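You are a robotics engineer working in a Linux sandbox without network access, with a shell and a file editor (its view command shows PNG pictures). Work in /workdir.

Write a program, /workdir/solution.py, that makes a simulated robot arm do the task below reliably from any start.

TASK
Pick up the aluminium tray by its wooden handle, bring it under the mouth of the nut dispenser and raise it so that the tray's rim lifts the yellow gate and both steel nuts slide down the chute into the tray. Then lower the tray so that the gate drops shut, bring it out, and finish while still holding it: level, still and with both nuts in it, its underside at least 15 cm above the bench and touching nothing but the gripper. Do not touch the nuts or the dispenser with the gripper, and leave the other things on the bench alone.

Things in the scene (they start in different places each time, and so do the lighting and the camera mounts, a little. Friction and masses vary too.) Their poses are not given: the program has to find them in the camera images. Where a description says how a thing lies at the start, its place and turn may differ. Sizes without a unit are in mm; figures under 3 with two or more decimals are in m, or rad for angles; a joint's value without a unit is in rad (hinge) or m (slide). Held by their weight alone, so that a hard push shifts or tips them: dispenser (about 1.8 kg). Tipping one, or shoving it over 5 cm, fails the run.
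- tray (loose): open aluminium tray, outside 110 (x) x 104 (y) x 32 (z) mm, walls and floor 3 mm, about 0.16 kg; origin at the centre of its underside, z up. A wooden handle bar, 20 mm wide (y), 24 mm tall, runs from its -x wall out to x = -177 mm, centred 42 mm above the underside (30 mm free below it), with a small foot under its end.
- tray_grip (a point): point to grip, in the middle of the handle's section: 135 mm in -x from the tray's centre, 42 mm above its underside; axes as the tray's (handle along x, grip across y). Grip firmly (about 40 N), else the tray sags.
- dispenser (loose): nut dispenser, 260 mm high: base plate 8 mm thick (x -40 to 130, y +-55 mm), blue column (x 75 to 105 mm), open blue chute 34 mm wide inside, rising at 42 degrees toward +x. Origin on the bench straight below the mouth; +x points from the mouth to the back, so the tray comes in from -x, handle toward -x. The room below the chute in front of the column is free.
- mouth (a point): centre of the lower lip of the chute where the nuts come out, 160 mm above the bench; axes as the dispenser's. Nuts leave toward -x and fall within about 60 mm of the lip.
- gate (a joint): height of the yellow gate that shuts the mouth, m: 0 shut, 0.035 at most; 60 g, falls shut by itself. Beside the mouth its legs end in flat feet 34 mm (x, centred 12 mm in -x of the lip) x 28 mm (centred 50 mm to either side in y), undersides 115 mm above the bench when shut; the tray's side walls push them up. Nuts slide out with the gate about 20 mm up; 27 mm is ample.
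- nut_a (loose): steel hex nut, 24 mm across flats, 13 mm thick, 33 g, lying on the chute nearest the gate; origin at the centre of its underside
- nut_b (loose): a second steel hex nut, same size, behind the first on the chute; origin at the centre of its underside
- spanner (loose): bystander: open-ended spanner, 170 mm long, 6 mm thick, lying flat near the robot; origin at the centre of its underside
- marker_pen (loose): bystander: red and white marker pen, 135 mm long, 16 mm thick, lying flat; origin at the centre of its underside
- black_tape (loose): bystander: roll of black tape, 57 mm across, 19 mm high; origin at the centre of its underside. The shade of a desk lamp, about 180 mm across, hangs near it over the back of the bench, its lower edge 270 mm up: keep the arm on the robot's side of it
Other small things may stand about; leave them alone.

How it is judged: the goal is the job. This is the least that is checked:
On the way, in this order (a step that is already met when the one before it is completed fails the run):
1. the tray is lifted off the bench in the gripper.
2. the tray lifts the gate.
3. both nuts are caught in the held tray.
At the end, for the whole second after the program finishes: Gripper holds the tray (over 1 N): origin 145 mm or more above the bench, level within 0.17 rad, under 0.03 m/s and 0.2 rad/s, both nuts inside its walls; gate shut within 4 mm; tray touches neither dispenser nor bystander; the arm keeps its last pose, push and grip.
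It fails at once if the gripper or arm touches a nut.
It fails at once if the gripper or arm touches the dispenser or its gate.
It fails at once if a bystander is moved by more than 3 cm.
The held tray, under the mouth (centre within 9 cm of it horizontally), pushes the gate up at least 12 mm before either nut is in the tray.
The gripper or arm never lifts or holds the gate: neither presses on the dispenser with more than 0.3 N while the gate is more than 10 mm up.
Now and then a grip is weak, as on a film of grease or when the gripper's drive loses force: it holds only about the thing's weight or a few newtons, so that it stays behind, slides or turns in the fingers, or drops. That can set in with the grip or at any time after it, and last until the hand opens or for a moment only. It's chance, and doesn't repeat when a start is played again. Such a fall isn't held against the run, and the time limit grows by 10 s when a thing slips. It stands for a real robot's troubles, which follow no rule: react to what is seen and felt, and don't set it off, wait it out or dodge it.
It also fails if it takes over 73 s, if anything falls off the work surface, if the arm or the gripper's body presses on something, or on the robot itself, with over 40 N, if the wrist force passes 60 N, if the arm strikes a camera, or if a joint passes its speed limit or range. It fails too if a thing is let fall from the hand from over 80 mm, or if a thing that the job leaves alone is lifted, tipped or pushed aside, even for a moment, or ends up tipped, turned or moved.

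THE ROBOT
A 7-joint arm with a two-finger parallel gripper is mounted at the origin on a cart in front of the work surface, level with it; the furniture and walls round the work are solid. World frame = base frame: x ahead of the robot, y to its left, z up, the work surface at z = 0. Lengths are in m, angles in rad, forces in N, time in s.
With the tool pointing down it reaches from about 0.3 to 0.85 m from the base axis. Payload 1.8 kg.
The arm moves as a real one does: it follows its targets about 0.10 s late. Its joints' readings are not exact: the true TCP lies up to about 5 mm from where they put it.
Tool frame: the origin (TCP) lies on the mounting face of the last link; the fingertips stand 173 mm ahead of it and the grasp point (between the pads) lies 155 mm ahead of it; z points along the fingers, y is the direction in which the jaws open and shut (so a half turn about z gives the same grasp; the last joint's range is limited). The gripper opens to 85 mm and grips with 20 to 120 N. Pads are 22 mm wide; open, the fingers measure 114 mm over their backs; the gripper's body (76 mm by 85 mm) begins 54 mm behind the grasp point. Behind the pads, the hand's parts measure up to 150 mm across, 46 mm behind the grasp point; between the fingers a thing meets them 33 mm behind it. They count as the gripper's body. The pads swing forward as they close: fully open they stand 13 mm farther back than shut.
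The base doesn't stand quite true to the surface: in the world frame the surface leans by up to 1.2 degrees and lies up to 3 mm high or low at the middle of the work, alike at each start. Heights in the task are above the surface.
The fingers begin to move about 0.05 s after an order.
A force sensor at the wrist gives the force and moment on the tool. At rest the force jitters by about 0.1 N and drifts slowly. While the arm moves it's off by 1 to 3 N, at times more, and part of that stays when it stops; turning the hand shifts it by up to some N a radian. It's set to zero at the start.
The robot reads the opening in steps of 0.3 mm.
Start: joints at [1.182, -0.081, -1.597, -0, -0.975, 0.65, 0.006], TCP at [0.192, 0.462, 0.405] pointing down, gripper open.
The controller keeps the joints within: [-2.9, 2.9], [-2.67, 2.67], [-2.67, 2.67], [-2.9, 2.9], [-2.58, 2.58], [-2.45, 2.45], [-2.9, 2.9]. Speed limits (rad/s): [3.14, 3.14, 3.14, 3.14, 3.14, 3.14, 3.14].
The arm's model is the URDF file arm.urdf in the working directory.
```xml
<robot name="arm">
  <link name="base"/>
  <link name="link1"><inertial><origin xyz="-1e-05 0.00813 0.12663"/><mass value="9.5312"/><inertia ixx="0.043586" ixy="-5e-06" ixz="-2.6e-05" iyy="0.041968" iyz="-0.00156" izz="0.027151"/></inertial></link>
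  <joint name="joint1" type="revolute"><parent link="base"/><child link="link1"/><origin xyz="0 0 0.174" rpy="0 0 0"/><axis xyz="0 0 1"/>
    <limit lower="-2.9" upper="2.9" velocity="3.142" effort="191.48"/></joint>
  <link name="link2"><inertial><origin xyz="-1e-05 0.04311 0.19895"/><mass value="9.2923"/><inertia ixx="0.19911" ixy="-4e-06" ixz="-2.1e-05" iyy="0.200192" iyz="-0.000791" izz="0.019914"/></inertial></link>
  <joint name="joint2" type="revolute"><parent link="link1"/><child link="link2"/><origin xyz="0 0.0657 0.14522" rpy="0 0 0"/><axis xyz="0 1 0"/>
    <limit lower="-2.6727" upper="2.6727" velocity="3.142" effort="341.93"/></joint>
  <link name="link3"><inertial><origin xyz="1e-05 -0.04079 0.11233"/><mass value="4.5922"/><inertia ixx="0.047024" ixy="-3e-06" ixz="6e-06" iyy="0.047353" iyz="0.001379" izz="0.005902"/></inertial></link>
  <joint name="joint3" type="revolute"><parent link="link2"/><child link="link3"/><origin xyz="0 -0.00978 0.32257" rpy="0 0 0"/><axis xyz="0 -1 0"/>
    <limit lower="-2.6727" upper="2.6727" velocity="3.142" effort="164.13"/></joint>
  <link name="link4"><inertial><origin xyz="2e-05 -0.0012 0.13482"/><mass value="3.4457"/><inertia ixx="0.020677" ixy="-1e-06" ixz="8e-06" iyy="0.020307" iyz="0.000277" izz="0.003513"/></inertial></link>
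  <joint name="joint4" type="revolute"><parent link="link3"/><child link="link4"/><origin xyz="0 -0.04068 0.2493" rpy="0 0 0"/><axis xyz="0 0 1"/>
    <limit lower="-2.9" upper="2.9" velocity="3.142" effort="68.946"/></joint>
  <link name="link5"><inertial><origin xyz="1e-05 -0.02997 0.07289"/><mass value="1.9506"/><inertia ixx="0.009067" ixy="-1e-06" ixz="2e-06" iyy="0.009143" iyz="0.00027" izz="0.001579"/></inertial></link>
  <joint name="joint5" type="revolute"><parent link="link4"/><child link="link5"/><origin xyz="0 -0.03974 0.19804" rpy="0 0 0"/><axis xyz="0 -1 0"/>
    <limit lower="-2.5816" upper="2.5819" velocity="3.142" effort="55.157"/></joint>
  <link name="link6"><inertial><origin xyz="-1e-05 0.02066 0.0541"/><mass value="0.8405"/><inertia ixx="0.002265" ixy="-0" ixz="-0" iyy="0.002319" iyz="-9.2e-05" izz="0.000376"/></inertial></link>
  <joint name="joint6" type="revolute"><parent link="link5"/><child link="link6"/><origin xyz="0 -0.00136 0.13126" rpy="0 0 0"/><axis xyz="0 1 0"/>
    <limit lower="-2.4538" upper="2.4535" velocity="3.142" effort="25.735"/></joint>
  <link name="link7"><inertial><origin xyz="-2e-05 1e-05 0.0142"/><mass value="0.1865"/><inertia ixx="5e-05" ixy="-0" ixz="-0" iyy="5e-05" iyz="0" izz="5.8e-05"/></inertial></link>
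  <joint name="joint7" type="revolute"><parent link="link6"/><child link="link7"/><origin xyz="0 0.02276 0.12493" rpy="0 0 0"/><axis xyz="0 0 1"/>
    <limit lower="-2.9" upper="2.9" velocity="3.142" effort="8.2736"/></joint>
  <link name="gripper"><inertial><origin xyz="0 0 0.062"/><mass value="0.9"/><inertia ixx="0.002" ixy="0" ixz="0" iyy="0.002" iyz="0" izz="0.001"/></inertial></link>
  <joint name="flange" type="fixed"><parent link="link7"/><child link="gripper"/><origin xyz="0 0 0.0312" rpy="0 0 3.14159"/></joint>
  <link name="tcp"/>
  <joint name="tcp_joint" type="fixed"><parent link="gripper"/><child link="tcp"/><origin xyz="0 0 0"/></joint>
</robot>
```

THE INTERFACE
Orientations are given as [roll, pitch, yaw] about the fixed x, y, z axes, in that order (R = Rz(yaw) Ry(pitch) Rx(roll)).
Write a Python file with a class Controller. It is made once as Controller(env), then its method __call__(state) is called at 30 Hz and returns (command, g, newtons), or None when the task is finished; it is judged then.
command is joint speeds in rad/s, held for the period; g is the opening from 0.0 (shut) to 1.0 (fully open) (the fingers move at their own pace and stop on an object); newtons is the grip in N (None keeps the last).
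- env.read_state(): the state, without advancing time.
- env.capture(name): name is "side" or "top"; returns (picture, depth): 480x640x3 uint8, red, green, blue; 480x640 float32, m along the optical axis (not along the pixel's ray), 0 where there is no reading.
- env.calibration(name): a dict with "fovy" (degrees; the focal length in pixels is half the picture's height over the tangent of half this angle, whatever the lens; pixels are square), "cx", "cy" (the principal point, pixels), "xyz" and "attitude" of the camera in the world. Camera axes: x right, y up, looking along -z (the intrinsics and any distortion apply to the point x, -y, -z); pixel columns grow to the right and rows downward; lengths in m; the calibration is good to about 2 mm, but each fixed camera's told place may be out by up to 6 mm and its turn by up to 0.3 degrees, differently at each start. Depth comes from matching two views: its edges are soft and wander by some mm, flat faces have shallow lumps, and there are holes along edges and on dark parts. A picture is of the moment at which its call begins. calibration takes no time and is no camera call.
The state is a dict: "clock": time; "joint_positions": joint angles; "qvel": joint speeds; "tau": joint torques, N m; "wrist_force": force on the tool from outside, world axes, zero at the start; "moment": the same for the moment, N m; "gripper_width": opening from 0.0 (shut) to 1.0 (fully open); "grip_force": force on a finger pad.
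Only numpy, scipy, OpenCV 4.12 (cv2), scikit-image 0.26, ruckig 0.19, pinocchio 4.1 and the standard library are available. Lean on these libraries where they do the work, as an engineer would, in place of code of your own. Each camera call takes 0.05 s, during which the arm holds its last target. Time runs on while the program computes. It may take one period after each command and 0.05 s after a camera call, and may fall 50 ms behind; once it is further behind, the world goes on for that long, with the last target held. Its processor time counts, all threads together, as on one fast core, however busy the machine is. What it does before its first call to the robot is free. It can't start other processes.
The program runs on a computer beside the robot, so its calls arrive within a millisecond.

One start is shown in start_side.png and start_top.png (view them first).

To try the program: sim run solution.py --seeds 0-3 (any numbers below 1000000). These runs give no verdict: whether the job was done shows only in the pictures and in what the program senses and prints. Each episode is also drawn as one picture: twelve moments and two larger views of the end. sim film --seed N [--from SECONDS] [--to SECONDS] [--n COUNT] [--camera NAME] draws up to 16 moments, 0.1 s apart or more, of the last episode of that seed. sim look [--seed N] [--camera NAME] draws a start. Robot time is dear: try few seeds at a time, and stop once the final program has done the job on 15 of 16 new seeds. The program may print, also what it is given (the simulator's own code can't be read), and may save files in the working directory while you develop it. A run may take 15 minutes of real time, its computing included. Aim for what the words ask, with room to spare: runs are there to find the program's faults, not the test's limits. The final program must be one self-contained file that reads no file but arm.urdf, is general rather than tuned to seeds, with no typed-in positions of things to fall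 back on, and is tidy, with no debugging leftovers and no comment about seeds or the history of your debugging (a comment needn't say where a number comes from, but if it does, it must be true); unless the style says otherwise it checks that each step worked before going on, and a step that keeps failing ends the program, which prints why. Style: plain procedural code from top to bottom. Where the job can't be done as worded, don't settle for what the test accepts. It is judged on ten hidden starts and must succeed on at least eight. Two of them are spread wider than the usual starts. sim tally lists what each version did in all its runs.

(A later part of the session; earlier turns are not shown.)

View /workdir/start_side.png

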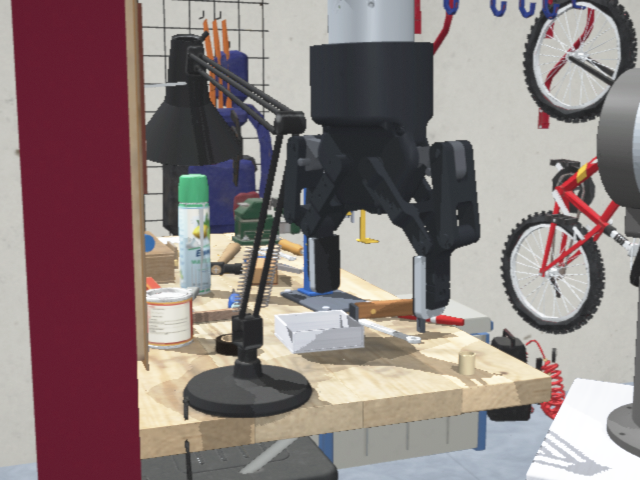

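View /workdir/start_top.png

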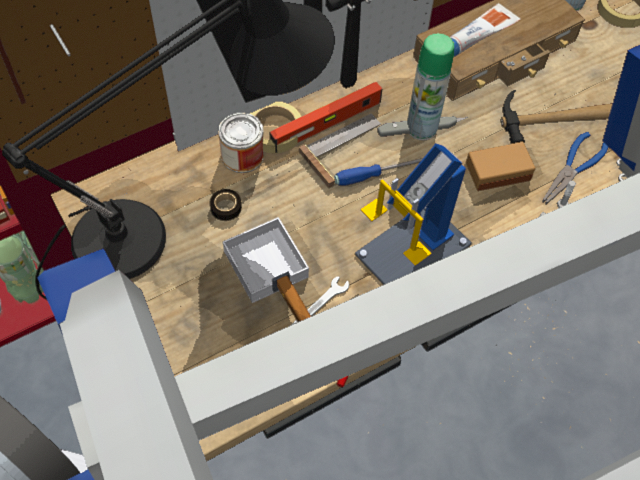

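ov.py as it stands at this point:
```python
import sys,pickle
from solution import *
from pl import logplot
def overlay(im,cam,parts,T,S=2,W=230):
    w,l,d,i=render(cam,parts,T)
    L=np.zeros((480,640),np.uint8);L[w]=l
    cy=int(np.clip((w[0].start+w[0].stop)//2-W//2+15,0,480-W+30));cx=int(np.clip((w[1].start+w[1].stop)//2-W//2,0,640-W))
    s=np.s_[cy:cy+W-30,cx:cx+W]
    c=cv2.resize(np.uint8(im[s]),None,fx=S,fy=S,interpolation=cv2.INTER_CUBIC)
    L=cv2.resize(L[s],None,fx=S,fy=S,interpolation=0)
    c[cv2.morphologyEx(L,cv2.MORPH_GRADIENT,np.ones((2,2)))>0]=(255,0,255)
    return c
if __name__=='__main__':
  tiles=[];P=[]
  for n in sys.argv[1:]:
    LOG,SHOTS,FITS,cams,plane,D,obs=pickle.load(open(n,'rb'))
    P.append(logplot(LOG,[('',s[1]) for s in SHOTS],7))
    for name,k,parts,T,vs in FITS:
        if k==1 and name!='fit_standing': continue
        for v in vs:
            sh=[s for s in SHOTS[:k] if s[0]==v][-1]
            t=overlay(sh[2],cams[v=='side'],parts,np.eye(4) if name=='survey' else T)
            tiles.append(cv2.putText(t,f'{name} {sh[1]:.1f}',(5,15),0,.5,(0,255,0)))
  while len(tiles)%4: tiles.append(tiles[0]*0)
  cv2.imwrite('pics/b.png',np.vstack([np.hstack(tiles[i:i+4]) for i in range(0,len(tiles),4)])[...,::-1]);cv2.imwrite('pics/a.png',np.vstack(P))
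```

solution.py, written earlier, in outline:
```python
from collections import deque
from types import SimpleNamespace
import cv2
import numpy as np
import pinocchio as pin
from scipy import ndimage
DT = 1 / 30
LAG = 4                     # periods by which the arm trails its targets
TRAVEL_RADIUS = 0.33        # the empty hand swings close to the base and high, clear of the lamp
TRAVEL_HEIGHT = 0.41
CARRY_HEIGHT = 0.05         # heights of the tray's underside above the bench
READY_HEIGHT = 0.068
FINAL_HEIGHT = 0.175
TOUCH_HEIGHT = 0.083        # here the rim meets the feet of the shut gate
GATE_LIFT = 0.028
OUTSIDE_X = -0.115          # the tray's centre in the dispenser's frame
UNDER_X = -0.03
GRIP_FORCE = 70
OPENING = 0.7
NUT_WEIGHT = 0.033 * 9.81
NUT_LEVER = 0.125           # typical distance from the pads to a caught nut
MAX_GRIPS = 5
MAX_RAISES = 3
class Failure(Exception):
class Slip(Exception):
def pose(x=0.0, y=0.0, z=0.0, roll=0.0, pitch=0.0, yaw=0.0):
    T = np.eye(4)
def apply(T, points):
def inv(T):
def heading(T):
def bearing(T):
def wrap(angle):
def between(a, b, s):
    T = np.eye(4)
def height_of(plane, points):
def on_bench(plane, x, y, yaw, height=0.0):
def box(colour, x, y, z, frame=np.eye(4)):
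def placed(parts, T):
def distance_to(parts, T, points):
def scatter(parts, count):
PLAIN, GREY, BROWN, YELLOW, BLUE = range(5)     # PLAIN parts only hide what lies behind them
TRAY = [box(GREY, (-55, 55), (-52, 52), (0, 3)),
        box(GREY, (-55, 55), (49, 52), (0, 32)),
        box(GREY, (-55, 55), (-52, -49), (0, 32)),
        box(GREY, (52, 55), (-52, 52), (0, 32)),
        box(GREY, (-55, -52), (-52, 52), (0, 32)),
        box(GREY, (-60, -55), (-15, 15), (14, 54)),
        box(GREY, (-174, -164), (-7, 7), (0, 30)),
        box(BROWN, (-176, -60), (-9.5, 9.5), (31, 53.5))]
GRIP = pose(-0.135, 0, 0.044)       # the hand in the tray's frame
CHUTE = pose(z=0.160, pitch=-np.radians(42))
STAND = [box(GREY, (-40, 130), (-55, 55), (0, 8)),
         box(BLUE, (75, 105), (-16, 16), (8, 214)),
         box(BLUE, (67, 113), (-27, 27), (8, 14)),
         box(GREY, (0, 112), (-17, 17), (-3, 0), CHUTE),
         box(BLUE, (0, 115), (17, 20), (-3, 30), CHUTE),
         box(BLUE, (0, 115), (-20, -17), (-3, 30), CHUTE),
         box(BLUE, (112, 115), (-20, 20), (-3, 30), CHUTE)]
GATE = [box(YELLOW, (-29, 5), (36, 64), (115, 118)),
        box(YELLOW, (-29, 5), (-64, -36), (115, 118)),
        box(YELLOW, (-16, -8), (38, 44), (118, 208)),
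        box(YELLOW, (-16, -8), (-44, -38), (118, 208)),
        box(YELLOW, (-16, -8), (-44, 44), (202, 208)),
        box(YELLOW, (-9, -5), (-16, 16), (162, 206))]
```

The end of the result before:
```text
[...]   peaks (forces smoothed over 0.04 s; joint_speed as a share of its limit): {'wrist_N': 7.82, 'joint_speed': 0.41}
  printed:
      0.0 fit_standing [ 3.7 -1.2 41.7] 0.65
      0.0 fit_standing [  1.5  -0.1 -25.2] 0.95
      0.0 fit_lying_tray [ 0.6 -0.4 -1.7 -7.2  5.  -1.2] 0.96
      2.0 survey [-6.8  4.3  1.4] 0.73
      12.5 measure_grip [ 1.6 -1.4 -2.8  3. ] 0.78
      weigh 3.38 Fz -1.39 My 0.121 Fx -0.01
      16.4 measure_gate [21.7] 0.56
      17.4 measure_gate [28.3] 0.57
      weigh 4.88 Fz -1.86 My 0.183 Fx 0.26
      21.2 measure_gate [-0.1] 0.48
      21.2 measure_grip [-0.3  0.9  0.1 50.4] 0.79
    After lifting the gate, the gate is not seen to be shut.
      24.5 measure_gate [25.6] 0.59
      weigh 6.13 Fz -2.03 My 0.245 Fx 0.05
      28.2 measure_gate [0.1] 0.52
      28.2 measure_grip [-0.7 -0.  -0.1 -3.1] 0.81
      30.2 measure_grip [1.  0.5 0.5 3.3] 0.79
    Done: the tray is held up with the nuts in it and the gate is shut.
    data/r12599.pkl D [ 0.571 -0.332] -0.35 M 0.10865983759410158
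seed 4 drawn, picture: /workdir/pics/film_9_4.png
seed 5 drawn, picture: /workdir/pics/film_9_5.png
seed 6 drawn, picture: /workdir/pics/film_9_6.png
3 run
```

```bash
cd /workdir; python ov.py data/r10824.pkl data/r12599.pkl; cp pics/a.png pics/a1.png; cp pics/b.png pics/b1.png; python ov.py data/r13377.pkl; python -c "
import cv2,numpy as np
b=cv2.imread('pics/b.png');cv2.imwrite('pics/b.png',np.vstack([b[:1200],cv2.copyMakeBorder(cv2.imread('pics/a.png'),0,0,0,40,0)]))"
```

View /workdir/pics/b1.png

View /workdir/pics/a1.png

View /workdir/pics/b.png

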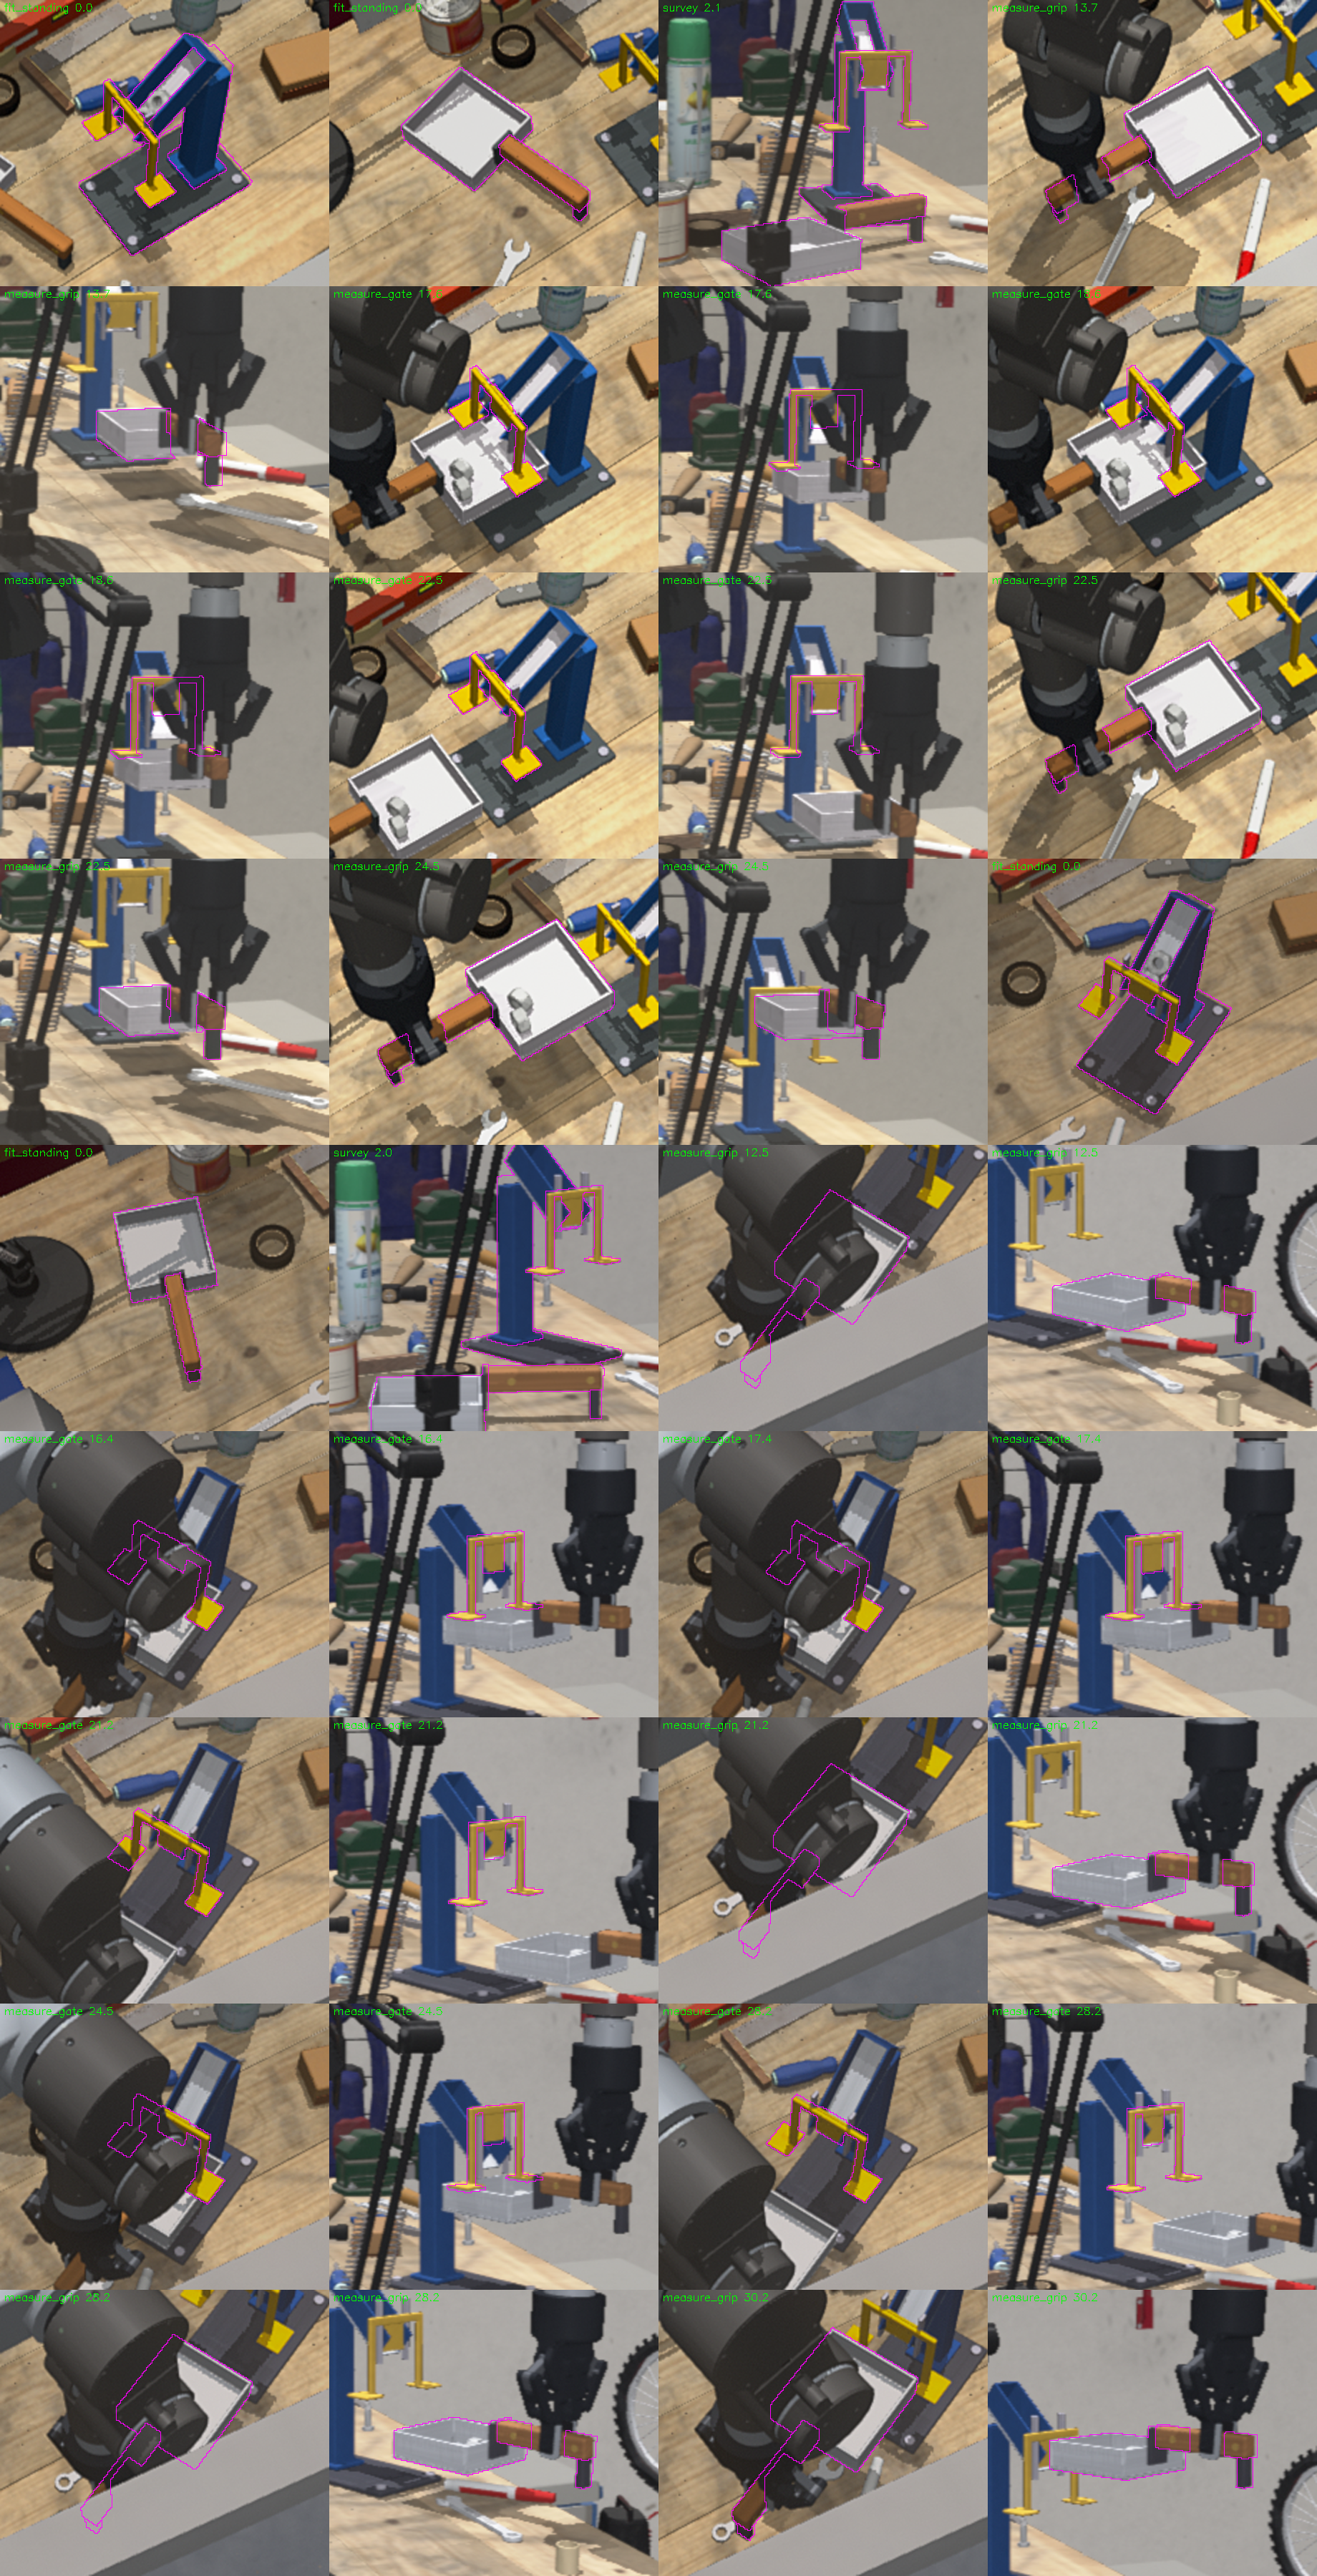

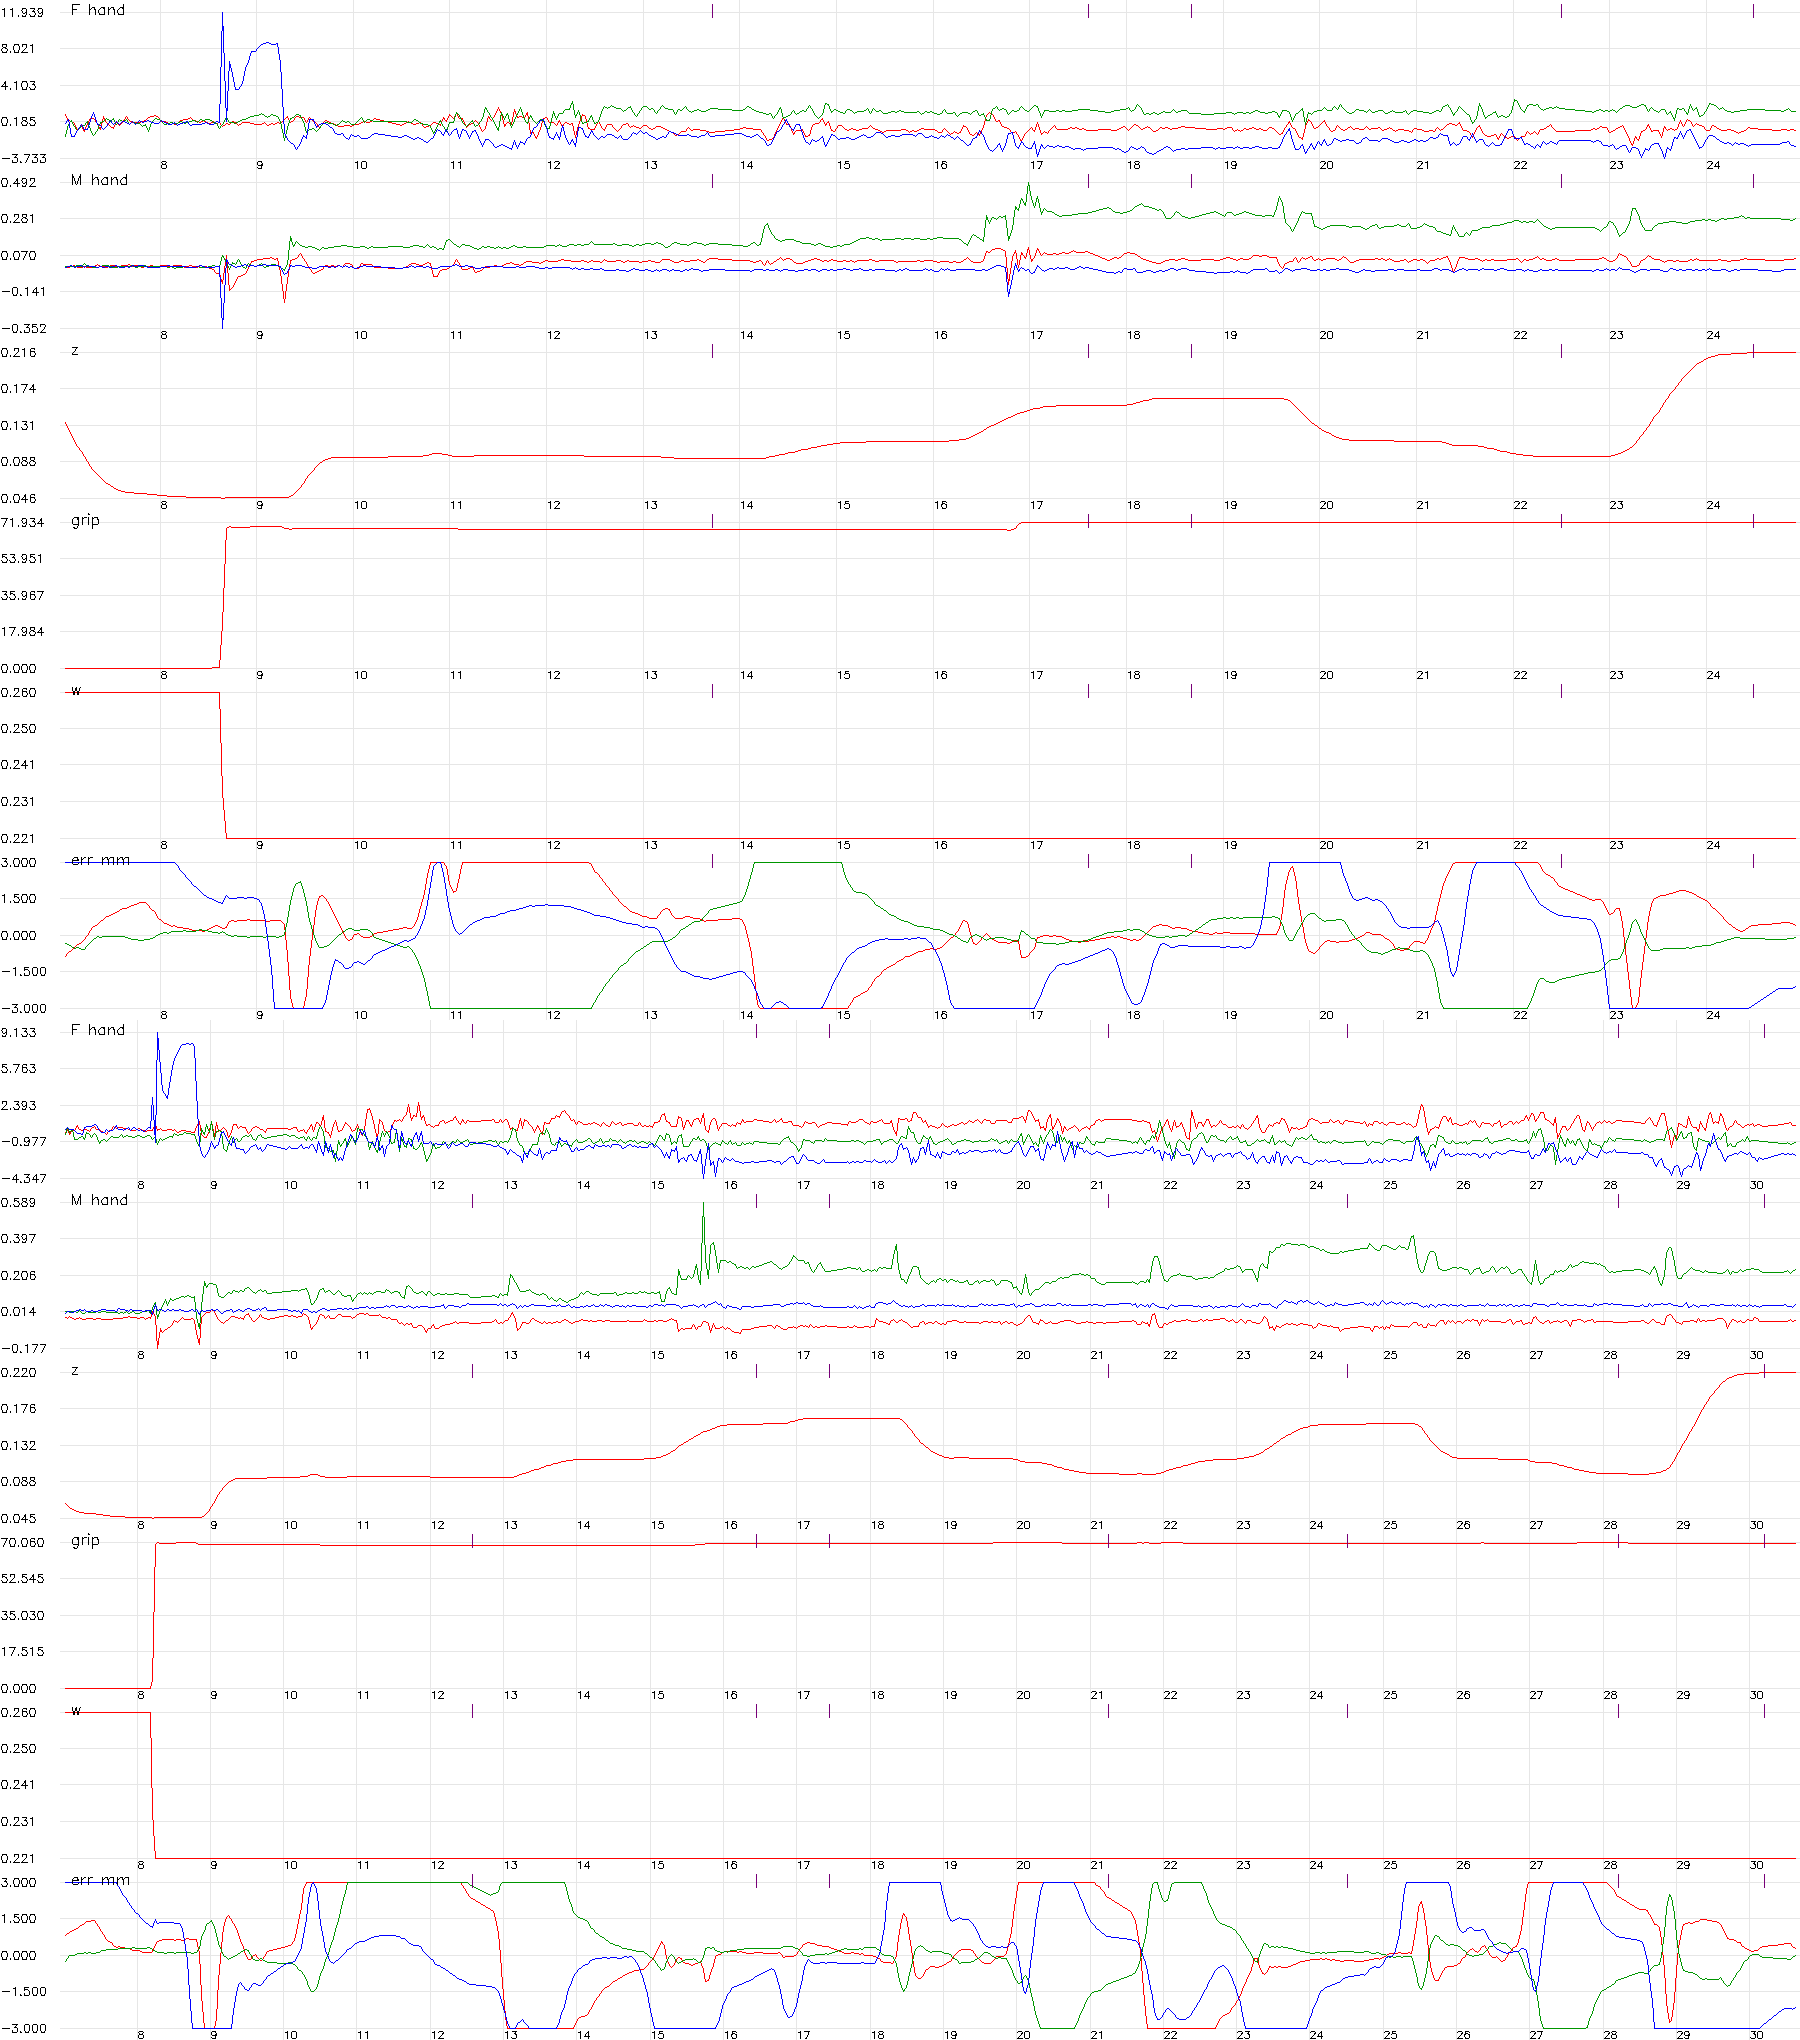

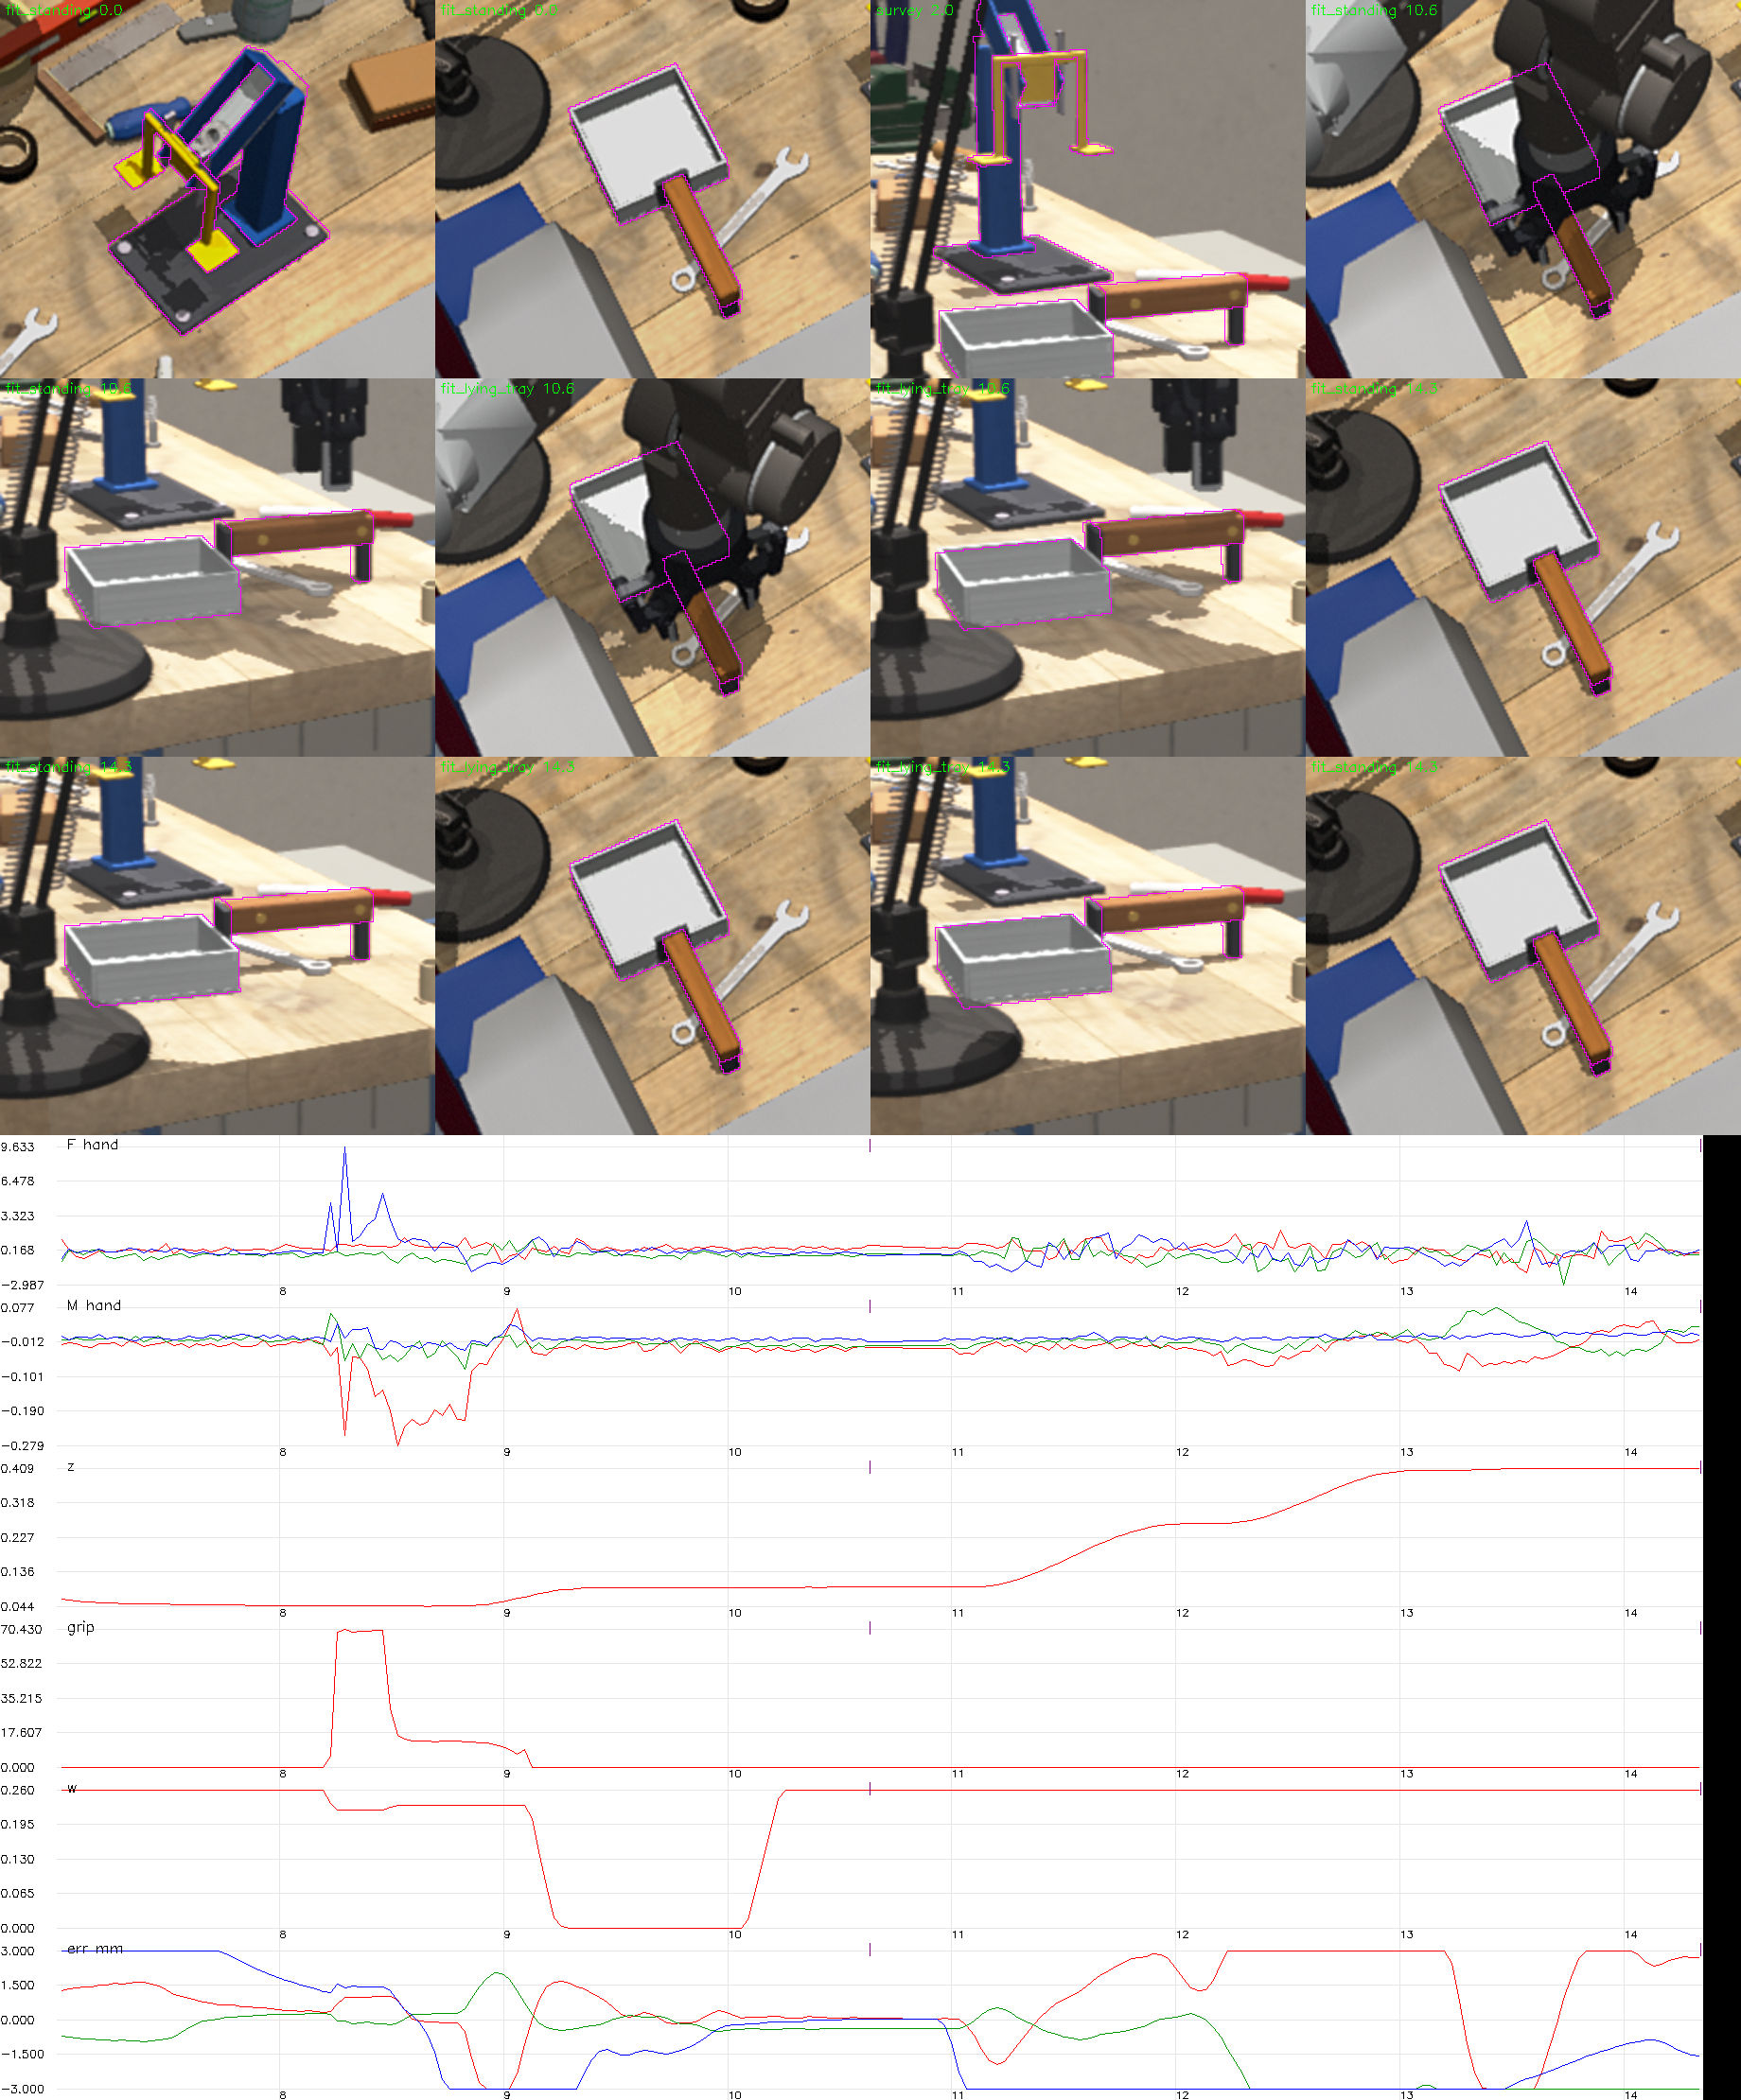

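```bash
cd /workdir; cat > col.py <<'E'
import sys,pickle
from solution import *
PAL=np.array([[90,70,40],[200,200,200],[200,80,0],[255,255,0],[0,0,255]],np.uint8)
rows=[]
for n in sys.argv[1:]:
    LOG,SHOTS,FITS,cams,plane,D,obs=pickle.load(open(n,'rb'))
    scene=[f for f in FITS if f[0]=='survey'][0][2];row=[]
    for cam,sh in zip(cams,SHOTS[:2]):
        v=make_view(cam,np.float32(sh[2]),sh[3]);w,l,d,i=render(cam,scene,np.eye(4));ch=chroma(np.float32(sh[2]))[w]
        c=compare(v,scene,np.eye(4))[1]
        print(n,cam.name,'wood',cam.wood.round(2),'agree',(c[1]/np.maximum(c[0],1)).round(2)[1:])
        for k,nm in((1,'grey'),(2,'brown'),(3,'yellow'),(4,'blue')):
            m=cv2.erode(np.uint8(l==k),np.ones((3,3)))>0
            print('    ',nm,np.percentile(ch[m],[15,50,85],axis=0).T.round(2).tolist())
        row.append(cv2.resize(PAL[v.labels][120:380,170:490],None,fx=2,fy=2,interpolation=0))
    z=cv2.applyColorMap(np.uint8(np.clip((v.depth-1)/.7,0,1)*255),cv2.COLORMAP_JET);z[v.depth==0]=0
    row.append(cv2.resize(z[120:380,170:490],None,fx=2,fy=2,interpolation=0))
    rows.append(np.hstack(row))
cv2.imwrite('pics/a.png',np.vstack(rows)[...,::-1])
E
python col.py data/r10824.pkl data/r12599.pkl data/r13377.pkl
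```

View /workdir/pics/a.png

```text
data/r10824.pkl top wood [0.15 0.28] agree [0.95 0.87 0.79 0.89]
     grey [[-0.08, 0.0, 0.02], [-0.02, 0.0, 0.01]]
     brown [[0.43, 0.44, 0.45], [0.65, 0.67, 0.69]]
     yellow [[0.18, 0.21, 0.26], [3.47, 4.42, 4.55]]
     blue [[-1.05, -0.92, -0.8], [-0.58, -0.55, -0.53]]
data/r10824.pkl side wood [0.11 0.18] agree [0.85 0.24 0.46 0.6 ]
     grey [[0.02, 0.03, 0.05], [-0.02, -0.01, 0.06]]
     brown [[0.29, 0.31, 0.34], [0.3, 0.31, 0.36]]
     yellow [[0.18, 0.2, 0.2], [0.69, 0.72, 0.75]]
     blue [[-0.32, -0.28, -0.2], [-0.39, -0.37, -0.31]]
data/r12599.pkl top wood [0.14 0.24] agree [0.96 0.93 0.76 0.24]
     grey [[-0.01, 0.03, 0.05], [-0.05, -0.02, 0.01]]
     brown [[0.38, 0.38, 0.39], [0.55, 0.57, 0.59]]
     yellow [[0.13, 0.2, 0.24], [1.17, 4.03, 4.45]]
     blue [[-0.25, -0.07, -0.04], [-0.44, -0.27, -0.22]]
data/r12599.pkl side wood [0.1  0.15] agree [0.9  0.87 0.33 0.8 ]
     grey [[-0.02, -0.01, 0.0], [-0.11, -0.05, -0.03]]
     brown [[0.31, 0.32, 0.33], [0.36, 0.37, 0.38]]
     yellow [[0.18, 0.2, 0.2], [0.7, 0.86, 0.87]]
     blue [[-0.52, -0.5, -0.46], [-0.54, -0.53, -0.51]]
data/r13377.pkl top wood [0.17 0.29] agree [0.95 0.9  0.78 0.87]
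     grey [[-0.01, 0.0, 0.01], [-0.04, -0.0, 0.01]]
     brown [[0.45, 0.46, 0.47], [0.74, 0.76, 0.79]]
     yellow [[0.03, 0.13, 0.29], [3.37, 4.46, 4.7]]
     blue [[-0.96, -0.84, -0.69], [-0.64, -0.6, -0.57]]
data/r13377.pkl side wood [0.06 0.14] agree [0.18 0.9  0.26 0.68]
     grey [[-0.01, -0.01, 0.01], [-0.04, 0.0, 0.01]]
     brown [[0.32, 0.36, 0.37], [0.37, 0.39, 0.41]]
     yellow [[0.18, 0.22, 0.23], [0.77, 0.84, 0.86]]
     blue [[-0.46, -0.44, -0.24], [-0.5, -0.49, -0.38]]
```

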